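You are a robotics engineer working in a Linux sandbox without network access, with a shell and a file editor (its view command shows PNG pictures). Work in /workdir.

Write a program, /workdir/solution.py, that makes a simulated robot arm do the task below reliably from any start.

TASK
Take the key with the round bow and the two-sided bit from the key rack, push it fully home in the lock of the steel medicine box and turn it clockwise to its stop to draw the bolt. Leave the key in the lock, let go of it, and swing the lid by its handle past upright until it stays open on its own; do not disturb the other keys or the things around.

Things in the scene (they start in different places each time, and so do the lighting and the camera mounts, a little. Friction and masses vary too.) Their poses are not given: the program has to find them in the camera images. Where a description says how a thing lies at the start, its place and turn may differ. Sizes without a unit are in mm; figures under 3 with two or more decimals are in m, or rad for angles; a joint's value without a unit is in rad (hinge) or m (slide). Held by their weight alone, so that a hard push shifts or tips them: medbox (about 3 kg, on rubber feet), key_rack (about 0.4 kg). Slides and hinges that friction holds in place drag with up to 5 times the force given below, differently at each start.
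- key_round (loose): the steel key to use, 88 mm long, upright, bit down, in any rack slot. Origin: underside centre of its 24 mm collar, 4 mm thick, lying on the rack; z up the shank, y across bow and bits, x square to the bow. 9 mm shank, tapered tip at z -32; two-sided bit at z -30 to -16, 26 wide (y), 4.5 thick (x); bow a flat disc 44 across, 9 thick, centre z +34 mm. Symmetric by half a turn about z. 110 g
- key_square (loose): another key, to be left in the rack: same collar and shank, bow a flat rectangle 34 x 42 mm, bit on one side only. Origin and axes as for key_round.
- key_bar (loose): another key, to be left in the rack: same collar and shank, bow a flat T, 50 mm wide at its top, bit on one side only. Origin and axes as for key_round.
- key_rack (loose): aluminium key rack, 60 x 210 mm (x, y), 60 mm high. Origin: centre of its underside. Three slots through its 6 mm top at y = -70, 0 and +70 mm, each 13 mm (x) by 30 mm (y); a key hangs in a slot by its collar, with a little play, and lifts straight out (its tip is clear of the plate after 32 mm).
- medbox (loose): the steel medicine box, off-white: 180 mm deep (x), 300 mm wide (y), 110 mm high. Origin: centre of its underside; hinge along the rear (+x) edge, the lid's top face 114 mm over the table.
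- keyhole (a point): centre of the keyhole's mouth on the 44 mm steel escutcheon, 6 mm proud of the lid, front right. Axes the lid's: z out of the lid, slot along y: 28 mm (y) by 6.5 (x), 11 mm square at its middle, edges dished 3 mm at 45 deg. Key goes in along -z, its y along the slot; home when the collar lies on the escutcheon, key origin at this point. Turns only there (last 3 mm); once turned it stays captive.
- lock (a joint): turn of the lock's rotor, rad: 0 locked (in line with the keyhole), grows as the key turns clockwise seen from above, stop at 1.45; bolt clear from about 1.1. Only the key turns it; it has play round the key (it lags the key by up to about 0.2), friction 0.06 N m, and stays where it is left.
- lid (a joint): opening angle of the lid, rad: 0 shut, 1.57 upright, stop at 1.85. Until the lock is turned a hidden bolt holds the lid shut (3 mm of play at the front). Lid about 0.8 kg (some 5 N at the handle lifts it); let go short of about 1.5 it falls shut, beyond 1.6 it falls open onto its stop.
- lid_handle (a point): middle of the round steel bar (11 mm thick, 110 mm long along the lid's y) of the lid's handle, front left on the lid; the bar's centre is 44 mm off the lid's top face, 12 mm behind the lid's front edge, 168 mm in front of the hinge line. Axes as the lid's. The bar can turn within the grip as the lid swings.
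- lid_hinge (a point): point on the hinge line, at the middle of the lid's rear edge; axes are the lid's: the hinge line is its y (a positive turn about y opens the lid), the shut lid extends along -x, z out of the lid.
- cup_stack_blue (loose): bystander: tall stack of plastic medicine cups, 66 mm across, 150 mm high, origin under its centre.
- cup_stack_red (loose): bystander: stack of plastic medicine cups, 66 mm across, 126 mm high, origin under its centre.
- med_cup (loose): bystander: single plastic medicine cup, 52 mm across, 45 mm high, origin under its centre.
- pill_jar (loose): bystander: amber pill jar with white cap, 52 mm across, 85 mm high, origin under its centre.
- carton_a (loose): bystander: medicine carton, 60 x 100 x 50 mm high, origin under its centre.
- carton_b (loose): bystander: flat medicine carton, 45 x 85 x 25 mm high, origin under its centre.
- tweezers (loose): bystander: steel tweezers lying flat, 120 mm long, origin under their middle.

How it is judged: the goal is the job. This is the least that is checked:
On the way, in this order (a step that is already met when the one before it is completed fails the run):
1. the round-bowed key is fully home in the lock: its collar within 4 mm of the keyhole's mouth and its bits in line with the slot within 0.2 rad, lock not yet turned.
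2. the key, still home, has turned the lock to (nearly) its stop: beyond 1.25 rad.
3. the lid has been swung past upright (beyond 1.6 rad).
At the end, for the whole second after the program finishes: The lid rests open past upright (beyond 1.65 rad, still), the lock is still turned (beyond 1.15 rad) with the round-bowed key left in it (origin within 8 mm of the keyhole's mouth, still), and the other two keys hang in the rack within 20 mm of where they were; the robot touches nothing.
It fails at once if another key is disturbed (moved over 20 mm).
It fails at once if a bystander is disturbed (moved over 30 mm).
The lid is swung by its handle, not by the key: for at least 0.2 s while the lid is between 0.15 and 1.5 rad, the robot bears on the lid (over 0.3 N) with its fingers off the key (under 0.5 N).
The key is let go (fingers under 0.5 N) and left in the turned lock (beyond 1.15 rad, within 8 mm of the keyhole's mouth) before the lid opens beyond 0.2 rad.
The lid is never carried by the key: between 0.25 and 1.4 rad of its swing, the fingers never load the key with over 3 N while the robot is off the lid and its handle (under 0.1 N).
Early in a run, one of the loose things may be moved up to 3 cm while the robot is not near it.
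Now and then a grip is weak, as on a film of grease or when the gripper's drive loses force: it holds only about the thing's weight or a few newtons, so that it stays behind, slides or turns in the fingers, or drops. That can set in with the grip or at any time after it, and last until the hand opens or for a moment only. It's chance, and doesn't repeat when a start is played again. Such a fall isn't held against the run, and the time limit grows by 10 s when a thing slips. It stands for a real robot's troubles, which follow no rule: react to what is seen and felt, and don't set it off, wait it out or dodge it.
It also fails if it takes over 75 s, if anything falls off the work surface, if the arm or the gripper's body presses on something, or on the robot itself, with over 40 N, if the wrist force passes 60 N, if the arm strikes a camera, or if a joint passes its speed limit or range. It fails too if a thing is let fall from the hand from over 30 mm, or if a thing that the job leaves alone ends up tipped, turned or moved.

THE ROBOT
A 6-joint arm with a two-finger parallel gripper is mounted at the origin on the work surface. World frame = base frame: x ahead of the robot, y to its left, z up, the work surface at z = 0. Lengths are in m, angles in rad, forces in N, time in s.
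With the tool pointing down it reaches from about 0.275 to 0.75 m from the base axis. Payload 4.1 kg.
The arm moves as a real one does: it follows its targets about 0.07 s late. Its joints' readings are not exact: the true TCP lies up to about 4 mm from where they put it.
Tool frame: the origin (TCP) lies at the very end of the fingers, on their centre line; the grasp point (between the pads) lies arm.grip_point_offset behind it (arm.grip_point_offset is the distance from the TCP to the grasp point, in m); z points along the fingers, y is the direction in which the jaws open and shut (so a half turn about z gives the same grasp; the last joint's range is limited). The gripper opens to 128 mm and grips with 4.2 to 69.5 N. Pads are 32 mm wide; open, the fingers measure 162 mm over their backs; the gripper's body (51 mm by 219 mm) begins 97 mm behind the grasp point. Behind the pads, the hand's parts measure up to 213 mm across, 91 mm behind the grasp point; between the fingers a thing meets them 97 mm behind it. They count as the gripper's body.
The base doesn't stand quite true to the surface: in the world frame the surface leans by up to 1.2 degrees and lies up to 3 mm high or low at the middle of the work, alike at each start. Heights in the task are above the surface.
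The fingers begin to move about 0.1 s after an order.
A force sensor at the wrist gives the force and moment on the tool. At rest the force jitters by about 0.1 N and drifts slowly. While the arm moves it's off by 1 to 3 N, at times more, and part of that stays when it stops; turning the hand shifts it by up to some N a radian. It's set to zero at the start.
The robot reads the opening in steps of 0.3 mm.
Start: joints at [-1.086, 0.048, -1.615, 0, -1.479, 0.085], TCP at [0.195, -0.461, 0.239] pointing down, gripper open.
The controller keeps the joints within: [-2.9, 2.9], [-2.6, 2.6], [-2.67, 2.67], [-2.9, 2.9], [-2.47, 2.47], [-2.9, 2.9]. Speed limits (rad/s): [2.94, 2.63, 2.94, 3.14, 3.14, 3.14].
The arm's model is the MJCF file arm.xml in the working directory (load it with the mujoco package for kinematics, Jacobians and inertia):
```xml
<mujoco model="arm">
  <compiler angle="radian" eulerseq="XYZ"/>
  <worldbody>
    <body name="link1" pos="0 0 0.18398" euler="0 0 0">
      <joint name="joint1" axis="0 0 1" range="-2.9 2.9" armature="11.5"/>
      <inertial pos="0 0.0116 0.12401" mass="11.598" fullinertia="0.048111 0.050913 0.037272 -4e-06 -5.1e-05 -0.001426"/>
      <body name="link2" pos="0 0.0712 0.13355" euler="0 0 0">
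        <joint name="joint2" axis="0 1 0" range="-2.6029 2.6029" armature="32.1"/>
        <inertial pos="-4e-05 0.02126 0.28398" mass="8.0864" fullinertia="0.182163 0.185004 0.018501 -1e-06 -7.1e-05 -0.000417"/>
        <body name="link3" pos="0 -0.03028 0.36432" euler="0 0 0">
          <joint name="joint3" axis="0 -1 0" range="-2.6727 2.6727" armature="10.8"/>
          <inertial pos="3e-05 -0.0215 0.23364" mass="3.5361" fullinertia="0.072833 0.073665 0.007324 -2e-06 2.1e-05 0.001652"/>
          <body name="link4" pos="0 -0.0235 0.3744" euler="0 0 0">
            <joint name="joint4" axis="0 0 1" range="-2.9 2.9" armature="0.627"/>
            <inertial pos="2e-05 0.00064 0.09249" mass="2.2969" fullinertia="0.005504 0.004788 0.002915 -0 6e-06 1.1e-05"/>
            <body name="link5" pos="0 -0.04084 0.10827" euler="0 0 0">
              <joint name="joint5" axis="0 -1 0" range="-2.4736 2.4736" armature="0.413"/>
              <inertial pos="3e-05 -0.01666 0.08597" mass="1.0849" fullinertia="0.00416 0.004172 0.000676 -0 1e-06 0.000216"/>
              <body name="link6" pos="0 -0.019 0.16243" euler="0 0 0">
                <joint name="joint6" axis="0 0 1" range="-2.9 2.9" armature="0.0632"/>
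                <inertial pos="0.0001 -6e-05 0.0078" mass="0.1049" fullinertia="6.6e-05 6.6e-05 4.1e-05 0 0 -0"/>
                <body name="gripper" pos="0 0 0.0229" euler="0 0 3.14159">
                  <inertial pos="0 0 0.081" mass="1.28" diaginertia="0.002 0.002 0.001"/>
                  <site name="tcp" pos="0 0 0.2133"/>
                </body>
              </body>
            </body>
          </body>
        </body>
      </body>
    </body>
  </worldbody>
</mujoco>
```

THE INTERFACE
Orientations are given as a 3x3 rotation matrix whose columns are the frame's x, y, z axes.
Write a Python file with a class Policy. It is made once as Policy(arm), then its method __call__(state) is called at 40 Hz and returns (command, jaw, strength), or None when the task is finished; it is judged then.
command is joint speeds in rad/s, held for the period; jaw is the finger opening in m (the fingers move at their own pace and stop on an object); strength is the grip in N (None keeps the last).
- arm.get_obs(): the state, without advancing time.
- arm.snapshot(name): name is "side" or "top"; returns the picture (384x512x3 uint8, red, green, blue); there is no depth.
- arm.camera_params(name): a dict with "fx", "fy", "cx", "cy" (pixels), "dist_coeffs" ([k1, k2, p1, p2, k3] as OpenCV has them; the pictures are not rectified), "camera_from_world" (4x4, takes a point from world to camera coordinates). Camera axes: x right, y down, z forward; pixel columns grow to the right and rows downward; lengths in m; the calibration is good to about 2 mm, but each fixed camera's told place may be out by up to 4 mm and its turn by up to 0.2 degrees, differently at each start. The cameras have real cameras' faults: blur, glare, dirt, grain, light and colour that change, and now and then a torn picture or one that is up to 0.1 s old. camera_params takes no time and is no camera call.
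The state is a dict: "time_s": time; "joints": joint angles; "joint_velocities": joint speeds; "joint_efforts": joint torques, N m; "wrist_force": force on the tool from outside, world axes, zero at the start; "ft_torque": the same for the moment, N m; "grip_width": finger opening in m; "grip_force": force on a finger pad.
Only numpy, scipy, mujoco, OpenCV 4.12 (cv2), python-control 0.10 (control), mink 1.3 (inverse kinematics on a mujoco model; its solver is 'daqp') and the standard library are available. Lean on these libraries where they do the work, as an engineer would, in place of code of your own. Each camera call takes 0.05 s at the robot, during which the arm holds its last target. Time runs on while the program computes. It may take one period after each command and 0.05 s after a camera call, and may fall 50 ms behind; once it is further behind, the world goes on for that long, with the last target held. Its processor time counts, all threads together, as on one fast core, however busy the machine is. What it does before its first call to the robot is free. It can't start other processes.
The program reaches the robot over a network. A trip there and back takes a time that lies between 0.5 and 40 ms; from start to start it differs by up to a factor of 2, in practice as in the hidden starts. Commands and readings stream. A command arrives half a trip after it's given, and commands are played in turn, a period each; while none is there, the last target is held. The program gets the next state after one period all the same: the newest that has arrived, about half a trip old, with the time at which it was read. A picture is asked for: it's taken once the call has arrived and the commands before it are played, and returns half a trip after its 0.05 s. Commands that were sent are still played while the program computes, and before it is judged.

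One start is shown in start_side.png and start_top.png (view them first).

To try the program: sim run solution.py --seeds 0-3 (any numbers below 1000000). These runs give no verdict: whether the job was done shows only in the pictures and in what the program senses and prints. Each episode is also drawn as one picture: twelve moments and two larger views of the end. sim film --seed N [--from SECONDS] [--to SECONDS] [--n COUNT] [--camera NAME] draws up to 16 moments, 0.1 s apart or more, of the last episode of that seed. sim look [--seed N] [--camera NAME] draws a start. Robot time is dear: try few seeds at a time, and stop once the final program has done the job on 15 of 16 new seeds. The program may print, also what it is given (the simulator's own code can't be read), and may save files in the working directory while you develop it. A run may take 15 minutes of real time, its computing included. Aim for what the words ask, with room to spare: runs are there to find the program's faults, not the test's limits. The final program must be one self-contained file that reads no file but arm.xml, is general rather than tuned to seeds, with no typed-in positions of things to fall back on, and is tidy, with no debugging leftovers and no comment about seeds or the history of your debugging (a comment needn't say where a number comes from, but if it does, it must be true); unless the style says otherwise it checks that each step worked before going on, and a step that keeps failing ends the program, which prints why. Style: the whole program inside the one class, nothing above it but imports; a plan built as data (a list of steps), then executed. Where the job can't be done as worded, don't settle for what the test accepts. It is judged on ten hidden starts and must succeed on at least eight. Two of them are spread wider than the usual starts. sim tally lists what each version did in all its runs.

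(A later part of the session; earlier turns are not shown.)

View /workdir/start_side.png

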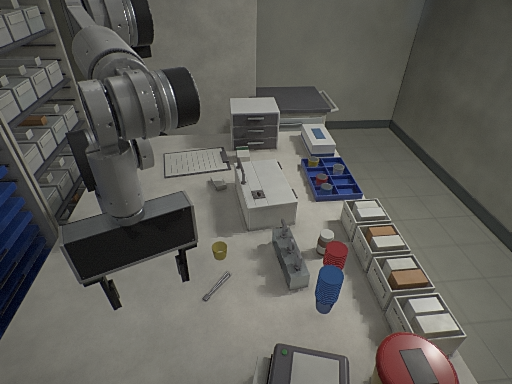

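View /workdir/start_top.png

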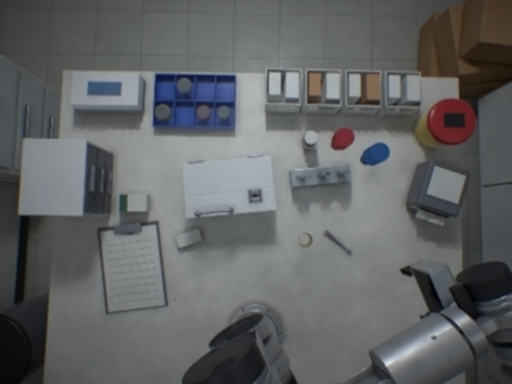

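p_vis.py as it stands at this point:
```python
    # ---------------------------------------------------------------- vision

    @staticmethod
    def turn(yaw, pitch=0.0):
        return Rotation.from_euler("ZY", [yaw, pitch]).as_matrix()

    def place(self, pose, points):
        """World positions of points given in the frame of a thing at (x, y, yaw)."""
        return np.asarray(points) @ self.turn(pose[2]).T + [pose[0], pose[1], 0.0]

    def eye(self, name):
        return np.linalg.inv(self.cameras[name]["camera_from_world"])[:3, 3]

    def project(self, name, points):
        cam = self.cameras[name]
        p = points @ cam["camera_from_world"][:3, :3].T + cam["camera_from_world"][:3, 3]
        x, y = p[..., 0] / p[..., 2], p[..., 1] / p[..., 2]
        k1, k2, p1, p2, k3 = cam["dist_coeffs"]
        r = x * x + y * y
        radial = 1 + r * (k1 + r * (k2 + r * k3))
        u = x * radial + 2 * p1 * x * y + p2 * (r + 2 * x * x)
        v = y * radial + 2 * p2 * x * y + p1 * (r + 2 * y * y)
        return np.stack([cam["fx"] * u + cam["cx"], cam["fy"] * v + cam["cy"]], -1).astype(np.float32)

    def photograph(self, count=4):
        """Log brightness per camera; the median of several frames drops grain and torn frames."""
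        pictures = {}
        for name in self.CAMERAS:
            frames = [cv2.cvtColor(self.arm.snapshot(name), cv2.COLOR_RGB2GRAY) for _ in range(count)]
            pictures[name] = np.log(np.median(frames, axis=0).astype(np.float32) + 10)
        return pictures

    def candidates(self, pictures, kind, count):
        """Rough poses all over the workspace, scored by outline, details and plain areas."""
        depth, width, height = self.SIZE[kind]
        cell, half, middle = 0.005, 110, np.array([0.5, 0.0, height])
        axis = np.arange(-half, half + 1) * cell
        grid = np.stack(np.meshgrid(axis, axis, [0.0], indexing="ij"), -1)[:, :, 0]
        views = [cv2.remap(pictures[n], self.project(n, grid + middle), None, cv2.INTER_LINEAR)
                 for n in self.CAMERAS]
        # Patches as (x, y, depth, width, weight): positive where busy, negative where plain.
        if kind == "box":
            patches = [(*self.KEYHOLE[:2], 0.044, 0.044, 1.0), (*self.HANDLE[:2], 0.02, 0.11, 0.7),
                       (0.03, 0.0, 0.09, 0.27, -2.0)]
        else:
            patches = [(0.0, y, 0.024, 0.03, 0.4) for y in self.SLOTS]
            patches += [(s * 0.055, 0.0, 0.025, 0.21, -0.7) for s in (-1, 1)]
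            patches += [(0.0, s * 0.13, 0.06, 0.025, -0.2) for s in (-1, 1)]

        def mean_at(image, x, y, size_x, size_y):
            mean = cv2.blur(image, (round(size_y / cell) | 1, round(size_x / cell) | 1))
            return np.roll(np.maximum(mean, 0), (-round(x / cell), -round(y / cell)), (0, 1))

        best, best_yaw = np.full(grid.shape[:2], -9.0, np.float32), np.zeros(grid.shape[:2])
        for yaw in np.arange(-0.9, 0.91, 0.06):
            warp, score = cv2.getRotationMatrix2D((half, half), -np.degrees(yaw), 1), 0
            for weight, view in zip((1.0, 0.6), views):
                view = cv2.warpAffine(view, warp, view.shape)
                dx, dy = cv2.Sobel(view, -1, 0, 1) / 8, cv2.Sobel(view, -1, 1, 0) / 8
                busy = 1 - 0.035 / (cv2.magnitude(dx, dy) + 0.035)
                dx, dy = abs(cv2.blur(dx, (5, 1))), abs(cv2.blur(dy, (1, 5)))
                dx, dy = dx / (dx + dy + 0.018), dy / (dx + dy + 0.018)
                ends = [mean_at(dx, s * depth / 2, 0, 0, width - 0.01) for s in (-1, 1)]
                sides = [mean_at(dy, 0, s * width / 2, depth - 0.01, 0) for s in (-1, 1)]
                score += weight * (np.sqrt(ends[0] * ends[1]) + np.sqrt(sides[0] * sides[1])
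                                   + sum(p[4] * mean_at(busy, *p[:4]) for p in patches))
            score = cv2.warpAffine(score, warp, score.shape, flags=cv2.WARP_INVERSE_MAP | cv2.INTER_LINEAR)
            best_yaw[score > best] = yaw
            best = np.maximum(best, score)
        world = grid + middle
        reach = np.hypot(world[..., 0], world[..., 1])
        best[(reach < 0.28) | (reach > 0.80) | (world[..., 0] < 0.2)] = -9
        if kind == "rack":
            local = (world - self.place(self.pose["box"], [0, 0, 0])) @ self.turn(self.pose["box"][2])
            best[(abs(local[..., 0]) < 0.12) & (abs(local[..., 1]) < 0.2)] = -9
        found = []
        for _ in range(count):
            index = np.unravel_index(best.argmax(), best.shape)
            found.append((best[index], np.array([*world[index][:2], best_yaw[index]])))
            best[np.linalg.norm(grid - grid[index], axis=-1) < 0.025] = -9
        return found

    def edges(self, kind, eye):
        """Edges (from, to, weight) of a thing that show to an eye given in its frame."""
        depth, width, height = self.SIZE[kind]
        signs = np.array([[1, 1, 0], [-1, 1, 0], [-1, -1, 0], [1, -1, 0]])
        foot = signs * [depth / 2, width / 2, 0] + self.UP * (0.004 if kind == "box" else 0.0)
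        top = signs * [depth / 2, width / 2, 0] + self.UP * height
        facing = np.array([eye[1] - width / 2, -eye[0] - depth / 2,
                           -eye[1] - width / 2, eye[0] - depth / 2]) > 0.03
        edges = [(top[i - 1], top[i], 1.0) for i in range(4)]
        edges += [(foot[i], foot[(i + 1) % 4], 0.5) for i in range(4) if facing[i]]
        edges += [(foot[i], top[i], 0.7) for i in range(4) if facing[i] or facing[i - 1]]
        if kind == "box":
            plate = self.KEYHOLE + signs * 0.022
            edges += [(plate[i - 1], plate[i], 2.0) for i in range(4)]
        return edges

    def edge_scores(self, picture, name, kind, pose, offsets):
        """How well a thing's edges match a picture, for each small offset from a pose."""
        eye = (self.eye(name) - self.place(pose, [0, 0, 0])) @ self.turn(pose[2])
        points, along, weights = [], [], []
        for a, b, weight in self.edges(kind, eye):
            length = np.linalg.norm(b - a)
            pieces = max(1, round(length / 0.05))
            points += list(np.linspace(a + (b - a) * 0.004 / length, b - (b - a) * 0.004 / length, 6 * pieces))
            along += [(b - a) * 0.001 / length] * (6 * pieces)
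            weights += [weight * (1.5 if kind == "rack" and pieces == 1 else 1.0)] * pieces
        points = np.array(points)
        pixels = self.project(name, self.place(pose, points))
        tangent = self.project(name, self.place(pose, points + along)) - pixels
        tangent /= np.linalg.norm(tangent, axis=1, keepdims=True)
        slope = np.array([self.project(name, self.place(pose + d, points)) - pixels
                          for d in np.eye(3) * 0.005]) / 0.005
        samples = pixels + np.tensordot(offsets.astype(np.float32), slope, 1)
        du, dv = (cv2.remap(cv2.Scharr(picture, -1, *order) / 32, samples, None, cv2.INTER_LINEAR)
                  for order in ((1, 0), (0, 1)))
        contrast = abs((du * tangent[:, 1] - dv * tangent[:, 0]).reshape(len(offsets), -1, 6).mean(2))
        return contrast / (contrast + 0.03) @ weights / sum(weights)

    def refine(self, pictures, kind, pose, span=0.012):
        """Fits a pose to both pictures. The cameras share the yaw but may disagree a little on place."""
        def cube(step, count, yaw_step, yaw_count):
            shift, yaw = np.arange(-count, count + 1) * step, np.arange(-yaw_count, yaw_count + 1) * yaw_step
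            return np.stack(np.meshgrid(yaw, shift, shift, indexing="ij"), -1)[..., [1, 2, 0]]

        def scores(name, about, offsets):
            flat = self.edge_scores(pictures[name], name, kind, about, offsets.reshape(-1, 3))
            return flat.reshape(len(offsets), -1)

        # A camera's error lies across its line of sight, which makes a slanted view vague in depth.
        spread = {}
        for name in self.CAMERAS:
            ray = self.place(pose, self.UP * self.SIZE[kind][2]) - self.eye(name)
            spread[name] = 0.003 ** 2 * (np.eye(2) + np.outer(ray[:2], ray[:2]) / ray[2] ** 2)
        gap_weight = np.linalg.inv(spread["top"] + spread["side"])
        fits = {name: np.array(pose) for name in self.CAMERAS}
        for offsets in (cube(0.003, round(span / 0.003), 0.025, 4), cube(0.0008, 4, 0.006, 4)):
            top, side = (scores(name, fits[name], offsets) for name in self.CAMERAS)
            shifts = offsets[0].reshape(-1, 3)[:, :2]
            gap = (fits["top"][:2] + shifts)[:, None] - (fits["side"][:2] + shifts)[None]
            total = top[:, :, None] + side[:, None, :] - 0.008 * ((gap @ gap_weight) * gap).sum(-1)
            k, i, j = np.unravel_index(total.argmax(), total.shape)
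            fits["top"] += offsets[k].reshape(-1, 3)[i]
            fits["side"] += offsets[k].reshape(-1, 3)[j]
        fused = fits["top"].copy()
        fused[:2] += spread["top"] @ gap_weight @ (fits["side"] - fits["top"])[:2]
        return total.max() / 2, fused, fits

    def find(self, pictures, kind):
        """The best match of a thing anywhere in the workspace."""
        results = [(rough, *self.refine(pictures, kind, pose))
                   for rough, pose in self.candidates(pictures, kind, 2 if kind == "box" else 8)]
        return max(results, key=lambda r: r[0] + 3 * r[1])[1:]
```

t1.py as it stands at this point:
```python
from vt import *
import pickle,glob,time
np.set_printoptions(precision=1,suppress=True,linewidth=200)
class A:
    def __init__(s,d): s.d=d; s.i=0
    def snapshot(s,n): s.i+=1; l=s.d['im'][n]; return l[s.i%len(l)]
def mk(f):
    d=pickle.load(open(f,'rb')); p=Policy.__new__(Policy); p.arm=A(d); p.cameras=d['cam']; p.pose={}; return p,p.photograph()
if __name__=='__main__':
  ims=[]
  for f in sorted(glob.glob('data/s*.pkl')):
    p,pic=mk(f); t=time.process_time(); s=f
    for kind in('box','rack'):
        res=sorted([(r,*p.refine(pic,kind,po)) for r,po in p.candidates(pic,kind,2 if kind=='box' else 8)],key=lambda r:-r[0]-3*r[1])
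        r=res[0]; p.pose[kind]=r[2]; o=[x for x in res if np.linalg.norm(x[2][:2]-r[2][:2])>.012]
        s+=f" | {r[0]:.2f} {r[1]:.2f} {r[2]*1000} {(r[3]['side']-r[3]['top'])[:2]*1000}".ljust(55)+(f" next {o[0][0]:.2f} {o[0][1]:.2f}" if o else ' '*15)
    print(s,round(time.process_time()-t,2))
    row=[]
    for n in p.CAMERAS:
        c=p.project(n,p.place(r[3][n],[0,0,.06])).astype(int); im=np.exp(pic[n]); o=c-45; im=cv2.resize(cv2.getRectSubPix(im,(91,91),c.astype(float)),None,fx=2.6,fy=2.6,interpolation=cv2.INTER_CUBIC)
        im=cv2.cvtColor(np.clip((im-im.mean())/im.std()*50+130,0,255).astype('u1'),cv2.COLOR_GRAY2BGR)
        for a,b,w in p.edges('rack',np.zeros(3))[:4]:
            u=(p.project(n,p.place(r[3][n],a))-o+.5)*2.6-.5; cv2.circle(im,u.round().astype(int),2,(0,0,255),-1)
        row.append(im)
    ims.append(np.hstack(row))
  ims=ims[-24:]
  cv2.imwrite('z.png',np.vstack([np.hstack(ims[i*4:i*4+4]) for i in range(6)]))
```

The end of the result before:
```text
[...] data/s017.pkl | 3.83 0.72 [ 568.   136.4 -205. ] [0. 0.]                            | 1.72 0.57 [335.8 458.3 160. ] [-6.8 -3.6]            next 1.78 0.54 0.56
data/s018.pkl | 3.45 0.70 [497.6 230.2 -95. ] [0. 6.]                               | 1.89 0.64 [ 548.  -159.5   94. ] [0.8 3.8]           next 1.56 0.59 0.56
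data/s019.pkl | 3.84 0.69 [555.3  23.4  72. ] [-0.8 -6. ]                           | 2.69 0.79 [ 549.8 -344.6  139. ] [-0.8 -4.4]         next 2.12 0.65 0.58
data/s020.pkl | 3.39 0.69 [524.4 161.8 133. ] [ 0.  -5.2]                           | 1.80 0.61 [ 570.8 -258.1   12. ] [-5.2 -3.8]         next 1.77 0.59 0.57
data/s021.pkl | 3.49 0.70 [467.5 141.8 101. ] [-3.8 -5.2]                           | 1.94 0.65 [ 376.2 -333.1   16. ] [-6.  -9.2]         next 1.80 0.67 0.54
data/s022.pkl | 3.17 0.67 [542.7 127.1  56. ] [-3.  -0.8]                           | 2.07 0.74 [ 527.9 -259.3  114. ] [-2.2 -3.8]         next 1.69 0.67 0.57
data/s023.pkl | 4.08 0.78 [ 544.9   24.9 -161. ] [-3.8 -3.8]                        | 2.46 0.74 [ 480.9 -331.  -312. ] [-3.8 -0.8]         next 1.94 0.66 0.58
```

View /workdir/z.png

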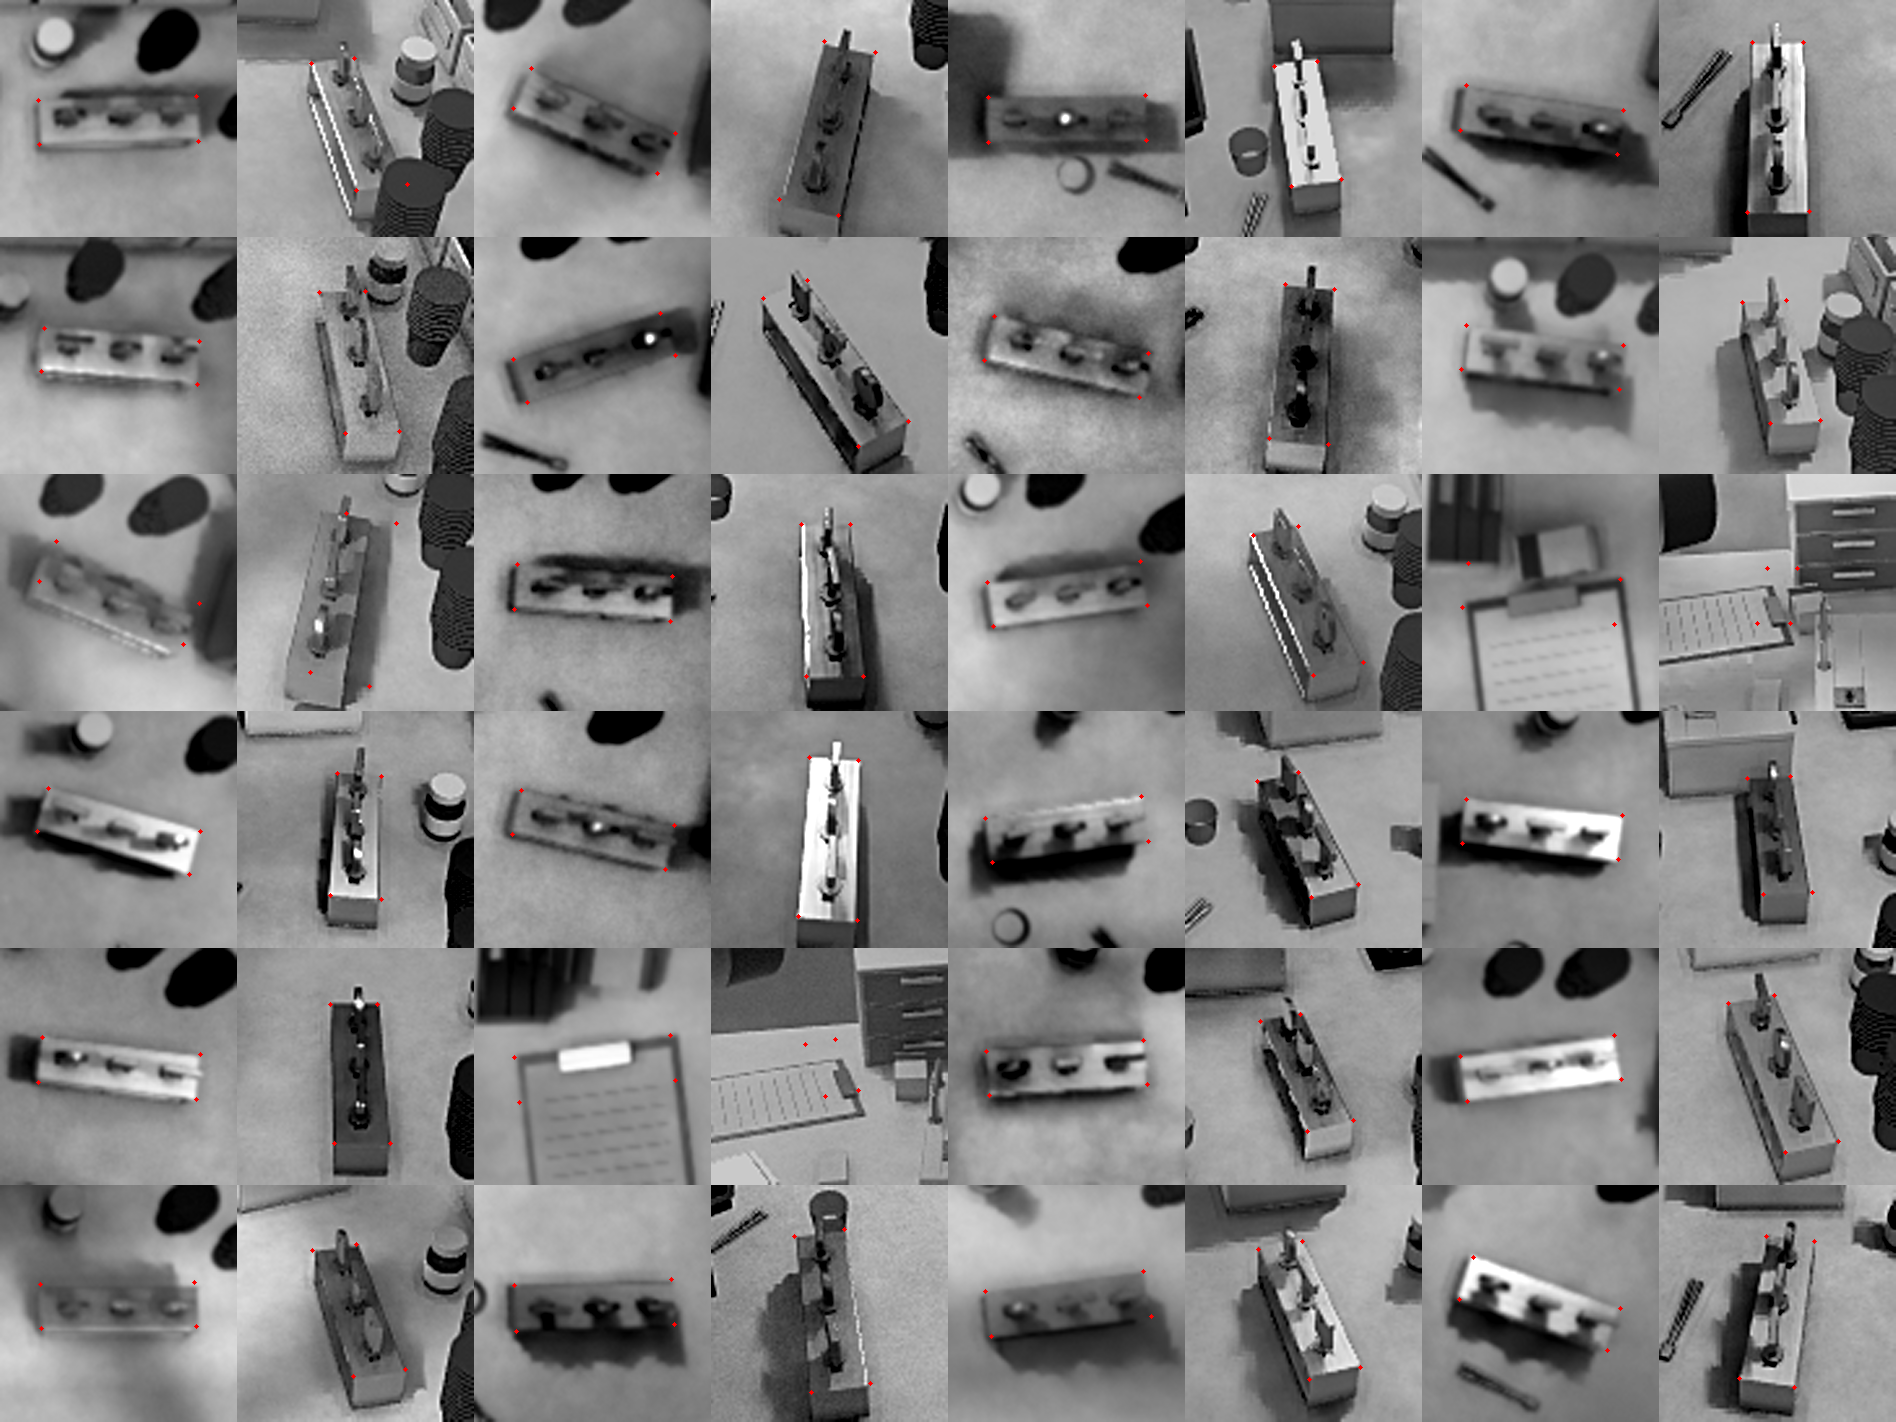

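```bash
cd /workdir; cat > t2.py <<'E'
from t1 import *
co=pickle.load(open('coarse.pkl','rb')); gt={}
acc={}
for k,f in enumerate(sorted(glob.glob('data/s*.pkl'))[:24]):
    p,pic=mk(f); r=np.array(co[k][1])
    if k==17: r=np.array([.548,-.238,-.3])
    if k==8: r=np.array([.53,-.40,-.4])
    s,fu,fits=p.refine(pic,'rack',r,.009 if k==8 else .021 if k==17 else .012); gt[f]=fu
    if k in(8,17,11): print(k,s,fu*1000)
    X,Y=np.meshgrid(-np.arange(-80,81)*.001,-np.arange(-190,191)*.001,indexing='ij'); G=np.stack([X,Y,0*X+.06],-1)
    for n in p.CAMERAS:
        im=pic[n]; hp=im-cv2.GaussianBlur(im,(0,0),5); m=cv2.magnitude(cv2.Scharr(im,-1,1,0),cv2.Scharr(im,-1,0,1))/32
        uv=p.project(n,p.place(fits[n],G))
        for nm,i in(('hp',.5+np.tanh(hp/.1)*.5),('busy',m/(m+.04))):
            acc[n,nm]=acc.get((n,nm),0)+cv2.remap(i,uv,None,cv2.INTER_CUBIC)/24
pickle.dump(gt,open('gt.pkl','wb'))
cv2.imwrite('z.png',cv2.resize(np.clip(255*np.vstack([np.hstack([acc[n,m] for n in p.CAMERAS]) for m in('hp','busy')]),0,255).astype('u1'),None,fx=2,fy=2))
E
python t2.py
```

View /workdir/z.png

```text
8 0.6218643363895137 [ 531.9 -398.9 -356. ]
11 0.532348776667645 [ 505.9 -222.6 -250. ]
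17 0.6662411642235485 [ 527.5 -252.7 -325. ]
```

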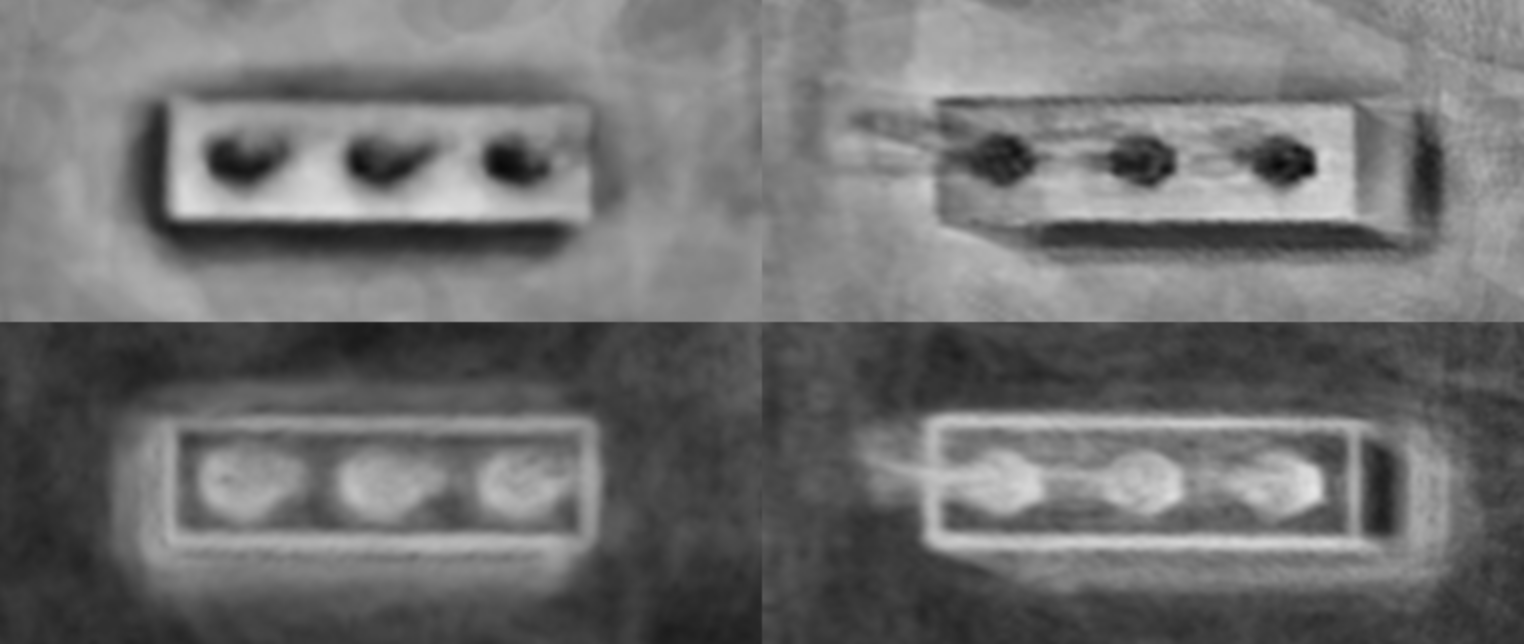

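```bash
cd /workdir; python - <<'E'
s=open('p_vis.py').read()
s=s.replace("""            patches = [(0.0, y, 0.024, 0.03, 0.4) for y in self.SLOTS]
            patches += [(s * 0.055, 0.0, 0.025, 0.21, -0.7) for s in (-1, 1)]
            patches += [(0.0, s * 0.13, 0.06, 0.025, -0.2) for s in (-1, 1)]
""","""            patches = [(0.0, y, 0.024, 0.024, 0.7) for y in self.SLOTS]
            patches += [(0.0, 0.0, 0.045, 0.19, -1.2)]
            patches += [(s * 0.06, 0.0, 0.025, 0.21, -0.6) for s in (-1, 1)]
""")
s=s.replace("""                                   + sum(p[4] * mean_at(busy, *p[:4]) for p in patches))
""","""                                   + sum(p[4] * mean_at(busy, *p[:4]) for p in patches))
                if kind == "rack":
                    dark = np.tanh((cv2.medianBlur(cv2.blur(view, (7, 7)), 5) - view) / 0.05)
                    collars = [mean_at(dark, 0, y, 0.015, 0.024) for y in self.SLOTS]
                    score += weight * 0.6 * (np.min(collars, 0) + np.mean(collars, 0))
""")
s=s.replace("cv2.medianBlur(cv2.blur(view, (7, 7)), 5)","cv2.blur(view, (9, 9))")
open('p_vis.py','w').write(s)
E
cat p_head.py p_vis.py > vt.py;OMP_NUM_THREADS=1 python t1.py | cut -d'|' -f1,3
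```

```text
data/s000.pkl | 3.99 0.67 [ 626.  -255.1   19. ] [-3.  -6.8]         next 3.31 0.64 0.58
data/s001.pkl | 3.24 0.67 [ 524.1 -390.1 -453. ] [  1.4 -12. ]       next 3.23 0.64 0.51
data/s002.pkl | 3.01 0.77 [ 403.4 -177.    25. ] [-0.8 -1.6]         next 3.40 0.62 0.56
data/s003.pkl | 3.56 0.74 [ 406.1 -380.8 -132. ] [-0.6  0. ]         next 3.25 0.57 0.56
data/s004.pkl | 3.57 0.61 [740.5 187.5  13. ] [4.6 0. ]              next 3.57 0.61 0.53
data/s005.pkl | 3.65 0.66 [ 507.5 -378.4  288. ] [ 3.8 -5.2]         next 3.20 0.57 0.48
data/s006.pkl | 3.67 0.56 [ 508.  -360.2 -227. ] [ 6.2 -3.8]         next 3.11 0.66 0.45
data/s007.pkl | 3.99 0.75 [ 620.2 -232.2 -107. ] [-1.6 -3. ]         next 3.05 0.53 0.49
data/s008.pkl | 3.08 0.65 [749.3 252.2 100. ] [-1.6  1.4]            next 3.15 0.58 0.54
data/s009.pkl | 3.81 0.67 [ 501.3 -331.5 -104. ] [-6.  -2.2]         next 2.80 0.61 0.49
data/s010.pkl | 3.88 0.66 [ 569.1 -308.6  161. ] [2.2 0.8]           next 3.26 0.63 0.53
data/s011.pkl | 3.24 0.51 [738.5 248.7 -87. ] [ 0.  -4.4]            next 3.07 0.54 0.59
data/s012.pkl | 4.44 0.77 [ 553.2 -211.5 -275. ] [-0.8  0.2]         next 3.36 0.63 0.47
data/s013.pkl | 4.25 0.72 [ 494.4 -373.2 -234. ] [-4.6 -1.4]         next 3.27 0.62 0.62
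data/s014.pkl | 3.64 0.71 [ 514.  -201.6  161. ] [ 0.  -4.6]         next 3.04 0.64 0.62
data/s015.pkl | 4.41 0.79 [ 551.9 -172.5  -89. ] [-0.6 -0.8]         next 3.23 0.65 0.62
data/s016.pkl | 4.72 0.77 [ 521.5 -308.2 -130. ] [ 3.  -0.8]         next 3.60 0.57 0.63
data/s017.pkl | 3.21 0.60 [ 736.3  260.9 -124. ] [-2.4  4.6]         next 3.09 0.64 0.67
data/s018.pkl | 3.82 0.64 [ 548.3 -159.8   89. ] [0.8 3. ]           next 3.32 0.61 0.67
data/s019.pkl | 4.60 0.79 [ 549.8 -344.3  139. ] [-0.8 -5.2]         next 3.27 0.64 0.54
data/s020.pkl | 3.54 0.61 [ 571.2 -258.4    7. ] [-5.4 -4.4]         next 3.13 0.61 0.45
data/s021.pkl | 3.45 0.65 [ 376.5 -333.6   12. ] [-6.2 -8.4]         next 2.82 0.67 0.59
data/s022.pkl | 3.49 0.74 [ 527.9 -259.3  114. ] [-2.2 -3.8]         next 2.97 0.67 0.65
data/s023.pkl | 4.09 0.72 [ 481.6 -329.4 -301. ] [-6.2 -3. ]         next 2.82 0.60 0.7
```

```bash
cd /workdir; python - <<'E'
s=open('p_vis.py').read()
s=s.replace('''        """Log brightness per camera; the median of several frames drops grain and torn frames."""
        pictures = {}
        for name in self.CAMERAS:
            frames = [cv2.cvtColor(self.arm.snapshot(name), cv2.COLOR_RGB2GRAY) for _ in range(count)]
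            pictures[name] = np.log(np.median(frames, axis=0).astype(np.float32) + 10)
''','''        """Log brightness and colourfulness per camera; the median drops grain and torn frames."""
        pictures = {}
        for name in self.CAMERAS:
            frames = [self.arm.snapshot(name) for _ in range(count)]
            grey = np.median([cv2.cvtColor(f, cv2.COLOR_RGB2GRAY) for f in frames], axis=0)
            colour = np.log(cv2.blur(frames[-1], (3, 3)).astype(np.float32) + 10)
            tint = colour[..., [0, 2]] - colour[..., [1]]
            tint -= np.median(tint[::8, ::8], axis=(0, 1))
            pictures[name] = np.log(grey.astype(np.float32) + 10)
            pictures[name, "colour"] = np.clip(cv2.magnitude(tint[..., 0], tint[..., 1]) * 4 - 0.6, 0, 1)
''')
s=s.replace('''        views = [cv2.remap(pictures[n], self.project(n, grid + middle), None, cv2.INTER_LINEAR)
                 for n in self.CAMERAS]
''','''        pixels = {n: self.project(n, grid + middle) for n in self.CAMERAS}
        views = [cv2.remap(pictures[n], pixels[n], None, cv2.INTER_LINEAR) for n in self.CAMERAS]
        coloured = cv2.remap(pictures["top", "colour"], pixels["top"], None, cv2.INTER_LINEAR)
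''')
s=s.replace('''            warp, score = cv2.getRotationMatrix2D((half, half), -np.degrees(yaw), 1), 0
''','''            warp = cv2.getRotationMatrix2D((half, half), -np.degrees(yaw), 1)
            score = -3 * mean_at(cv2.warpAffine(coloured, warp, coloured.shape), 0, 0, depth, width)
''').replace("(1.0, 0.6)","(1.0, 0.9)")
open('p_vis.py','w').write(s)
s=open('t1.py').read().replace('next {o[0][0]:.2f} {o[0][1]:.2f}','margin {r[0]+3*r[1]-o[0][0]-3*o[0][1]:.2f} {o[0][2]*1000}')
open('t1.py','w').write(s)
E
cat p_head.py p_vis.py > vt.py;OMP_NUM_THREADS=1 python t1.py | cut -d'|' -f1,3
```

```text
data/s000.pkl | 4.67 0.67 [ 626.2 -255.1   19. ] [-3.  -6.8]         margin 1.80 [ 630.  -312.8   81. ] 0.53
data/s001.pkl | 3.92 0.67 [ 524.1 -390.1 -453. ] [  1.4 -12. ]       margin 1.37 [ 490.6 -462.5 -467. ] 0.48
data/s002.pkl | 3.73 0.77 [ 403.4 -177.    25. ] [-0.8 -1.6]         margin 0.02 [ 377.1 -177.   -24. ] 0.46
data/s003.pkl | 4.38 0.74 [ 406.1 -380.8 -132. ] [-0.6  0. ]         margin 1.02 [ 370.5 -434.  -126. ] 0.47
data/s004.pkl | 4.24 0.61 [ 625.4 -324.5  -72. ] [ 3.8 -1.6]         margin 1.79 [370.5 454.9  -4. ] 0.58
data/s005.pkl | 4.34 0.66 [ 507.5 -378.4  288. ] [ 3.8 -5.2]         margin 1.15 [ 520.4 -421.2  290. ] 0.61
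data/s006.pkl | 4.32 0.56 [ 508.  -360.2 -227. ] [ 6.2 -3.8]         margin 1.66 [ 490.4 -452.9 -230. ] 0.52
data/s007.pkl | 4.72 0.75 [ 620.2 -232.2 -107. ] [-1.6 -3. ]         margin 1.71 [ 568.3 -243.8 -244. ] 0.5
data/s008.pkl | 3.41 0.63 [ 527.8 -394.7 -372. ] [-0.8 -6.8]         margin 0.43 [ 538.7 -435.9 -385. ] 0.53
data/s009.pkl | 4.42 0.67 [ 501.3 -331.5 -104. ] [-6.  -2.2]         margin 1.68 [ 507.4 -410.5  -51. ] 0.49
data/s010.pkl | 4.64 0.66 [ 569.1 -308.6  161. ] [2.2 0.8]           margin 2.15 [ 573.5 -332.2  155. ] 0.49
data/s011.pkl | 2.93 0.54 [ 508.9 -223.9 -275. ] [0. 3.]             margin 0.26 [ 781.9 -180.6 -106. ] 0.48
data/s012.pkl | 5.19 0.77 [ 553.2 -211.5 -275. ] [-0.8  0.2]         margin 1.54 [ 567.3 -160.2 -263. ] 0.47
data/s013.pkl | 5.24 0.72 [ 494.4 -373.2 -234. ] [-4.6 -1.4]         margin 1.86 [ 478.2 -439.4 -168. ] 0.45
data/s014.pkl | 4.41 0.71 [ 514.  -201.6  161. ] [ 0.  -4.6]         margin 1.10 [ 490.3 -205.6  226. ] 0.5
data/s015.pkl | 5.10 0.79 [ 551.9 -172.5  -89. ] [-0.6 -0.8]         margin 1.73 [ 525.3 -168.8 -136. ] 0.6
data/s016.pkl | 5.54 0.77 [ 521.5 -308.2 -130. ] [ 3.  -0.8]         margin 2.01 [ 527.8 -264.8 -148. ] 0.47
data/s017.pkl | 3.66 0.65 [ 526.5 -257.5 -313. ] [ 3.  -4.6]         margin 0.68 [ 539.3 -301.  -269. ] 0.45
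data/s018.pkl | 4.54 0.64 [ 548.3 -159.8   89. ] [0.8 3. ]           margin 1.87 [ 517.6 -173.8  -58. ] 0.46
data/s019.pkl | 5.35 0.79 [ 549.8 -344.6  139. ] [-0.8 -4.4]         margin 2.03 [ 542.7 -294.3  137. ] 0.48
data/s020.pkl | 4.23 0.61 [ 571.2 -258.4    7. ] [-5.4 -4.4]         margin 1.70 [377.5 455.6  14. ] 0.49
data/s021.pkl | 4.06 0.65 [ 376.5 -333.6   12. ] [-6.2 -8.4]         margin 1.02 [ 376.  -281.4   21. ] 0.5
data/s022.pkl | 4.18 0.74 [ 527.9 -259.3  114. ] [-2.2 -3.8]         margin 1.35 [ 504.  -238.9  170. ] 0.48
data/s023.pkl | 4.83 0.72 [ 481.6 -329.4 -301. ] [-6.2 -3. ]         margin 2.13 [ 463.4 -318.6 -534. ] 0.48
```

```bash
cd /workdir; cat > p_mot.py <<'E'
    # ---------------------------------------------------------------- motion

    def tool_pose(self, joints):
        self.kinematics.update(joints)
        frame = self.kinematics.get_transform_frame_to_world("tcp", "site")
        return frame.translation(), frame.rotation().as_matrix()

    def solve(self, joints, position, rotation, iterations=2):
        self.kinematics.update(joints)
        self.task.set_target(mink.SE3.from_rotation_and_translation(mink.SO3.from_matrix(rotation), position))
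        for _ in range(iterations):
            step = mink.solve_ik(self.kinematics, [self.task], 1.0, "daqp", damping=1e-5, limits=self.limits)
            self.kinematics.integrate_inplace(step, 1.0)
        return self.kinematics.q

    def hand(self, yaw, pitch=0.0):
        """Fingers down, jaws along the direction yaw; a negative pitch swings the fingertips that way."""
        return self.turn(yaw, pitch) @ np.array([[0.0, 1, 0], [1, 0, 0], [0, 0, -1]])

    def tick(self, position=None, rotation=None):
        """One control period towards a TCP pose (by default the last one)."""
        self.position = self.position if position is None else np.array(position)
        self.rotation = self.rotation if rotation is None else rotation
        speed = (self.solve(self.joints, self.position, self.rotation) - self.joints) / self.DT
        speed /= max(1.0, abs(speed).max() / 2.0)
        self.joints = self.joints + speed * self.DT
        yield speed, self.jaw, self.strength

    def wait(self, seconds):
        for _ in range(round(seconds / self.DT)):
            yield from self.tick()

    def ramp(self, seconds):
        """Minimum-jerk progress from 0 to 1, one value per period."""
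        t = np.linspace(0, 1, int(seconds / self.DT) + 2)[1:]
        return t ** 3 * (10 - 15 * t + 6 * t * t)

    def move(self, position, rotation=None, speed=0.35, until=None):
        """Straight move at a mean speed. Returns True if the condition cut it short."""
        start, start_rotation = self.position, self.rotation
        twist = Rotation.from_matrix((start_rotation if rotation is None else rotation) @ start_rotation.T).as_rotvec()
        distance, angle = np.linalg.norm(position - start), np.linalg.norm(twist)
        for s in self.ramp(max(distance / speed, 1.7 * distance ** 0.5, angle / 0.9, 0.7 * angle ** 0.5)):
            if until and until():
                return True
            yield from self.tick(start + s * (position - start),
                                 Rotation.from_rotvec(s * twist).as_matrix() @ start_rotation)
        return False

E
cat > p_exp.py <<'E'
    def __init__(self, arm):
        self.arm = arm
        self.cameras = {n: arm.camera_params(n) for n in self.CAMERAS}
        model = mujoco.MjModel.from_xml_path("arm.xml")
        self.kinematics = mink.Configuration(model)
        self.task = mink.FrameTask("tcp", "site", 1.0, 0.5)
        self.limits = [mink.ConfigurationLimit(model, min_distance_from_limits=0.03)]
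        self.pose={}; self.jaw=.128; self.strength=20; self.run=self.execute(); self.log=[]; self.tag=''
    def __call__(self, st):
        self.state=st; self.tcp=self.tool_pose(st['joints'])[0]
        if hasattr(self,'position'): self.log.append((self.tag,st,self.tcp,self.position.copy(),self.joints.copy()))
        c=next(self.run,None)
        if c is None:
            import pickle; pickle.dump(self.log,open('exp.pkl','wb'))
        return c
    def execute(self):
        np.set_printoptions(precision=2,suppress=True)
        self.joints=self.state['joints'].copy(); self.position,self.rotation=self.tool_pose(self.joints); print(self.rotation)
        yield from self.wait(3)
        pic=self.photograph()
        for k in('box','rack'): self.pose[k]=self.find(pic,k)[1]; print(self.pose[k]*1000)
        r=self.pose['rack']; self.jaw=0
        R=self.hand(r[2]);
        if R[:,1]@self.rotation[:,1]<0: R=self.hand(r[2]+np.pi); print('flip')
        yield from self.move(self.place(r,[0,-.07,.24]),R); print(self.joints)
        for y in self.SLOTS:
            for o in(0,-.028,.028):
                yield from self.move(self.place(r,[0,y+o,.126]))
                self.tag=f'{y} {o}'
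                yield from self.wait(.3); f0=self.state['wrist_force'].copy()
                for i in range(200):
                    yield from self.tick(self.position-self.UP*.012*self.DT)
                    if (self.state['wrist_force']-f0)[2]>2.5 or self.position[2]<.098: break
                z=self.tcp.copy()
                yield from self.wait(.3); print(y,o,z*1000,self.tcp*1000,self.position*1000,self.state['wrist_force']-f0)
                yield from self.move(self.place(r,[0,y+o,.126])); self.tag=''
        yield from self.move(self.position+self.UP*.12)
E
cat p_head.py p_vis.py p_mot.py p_exp.py > exp.py; time sim run exp.py --seeds 5; python -c "import matplotlib; print('mpl')"
```

```text
seed 5: ran (30.69 s, 0.28 s of it while the program computed)
  peaks (forces smoothed over 0.04 s; joint_speed as a share of its limit): {'wrist_N': 17.43, 'joint_speed': 0.49}
  printed:
    [[ 0.39 -0.92 -0.  ]
     [-0.92 -0.39  0.  ]
     [-0.    0.   -1.  ]]
    [570.55  98.36 170.  ]
    [ 507.49 -377.9   288.  ]
    flip
    [-0.64  0.6  -0.92 -0.   -1.61  0.64]
    -0.07 0 [ 527.81 -445.42  109.99] [ 527.93 -445.7   109.75] [ 527.37 -445.01  108.6 ] [-0.82  1.12  9.75]
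    -0.07 -0.028 [ 535.8  -472.3   104.61] [ 535.9  -472.37  103.94] [ 535.32 -471.86  103.2 ] [ 0.15 -1.12  5.13]
    -0.07 0.028 [ 519.93 -418.56  105.81] [ 519.94 -418.68  105.25] [ 519.42 -418.17  104.4 ] [-0.57  1.12  7.34]
    0.0 0 [ 507.98 -378.27  111.46] [ 508.07 -378.27  111.25] [ 507.49 -377.9   110.1 ] [-1.28  1.75 14.62]
    0.0 -0.028 [ 516.01 -405.28  110.95] [ 516.27 -405.92  110.7 ] [ 515.44 -404.74  109.5 ] [ 1.23 -1.65  6.84]
    0.0 0.028 [ 500.06 -351.37  111.47] [ 500.1  -351.26  111.08] [ 499.53 -351.05  110.1 ] [-1.4   2.68 10.79]
    0.07 0 [ 488.13 -311.1   111.51] [ 488.19 -311.21  111.4 ] [ 487.6  -310.78  110.1 ] [-2.22  2.48 17.25]
    0.07 -0.028 [ 496.1  -338.01  111.44] [ 496.39 -338.44  111.12] [ 495.56 -337.63  110.1 ] [-0.16 -2.14  9.97]
    0.07 0.028 [ 480.21 -284.24  111.42] [ 480.22 -284.1   111.02] [ 479.65 -283.93  110.1 ] [-1.68  3.03 12.55]
seed 5 drawn, picture: /workdir/pics/film_27_5.png
1 run
mpl

real	0m34.817s
user	0m0.033s
sys	0m0.004s
```

```bash
cd /workdir; python - <<'E'
import pickle,numpy as np,matplotlib; matplotlib.use('Agg'); import matplotlib.pyplot as P
L=pickle.load(open('exp.pkl','rb')); t=np.array([l[1]['time_s'] for l in L])
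f,a=P.subplots(4,1,figsize=(18,13),sharex=True)
a[0].plot(t,[l[1]['wrist_force'] for l in L]); a[1].plot(t,[l[1]['ft_torque'] for l in L]); a[2].plot(t,[(l[2]-l[3])*1000 for l in L]); a[2].set_ylim(-3,3); a[3].plot(t,[l[1]['grip_width'] for l in L])
for x in a:x.grid()
P.tight_layout();P.savefig('z.png')
E
sim film --seed 5 --from 6 --to 14 --n 4
```

View /workdir/z.png

View /workdir/pics/film_27_5.png

```text
picture: /workdir/pics/part_0_5.png
```

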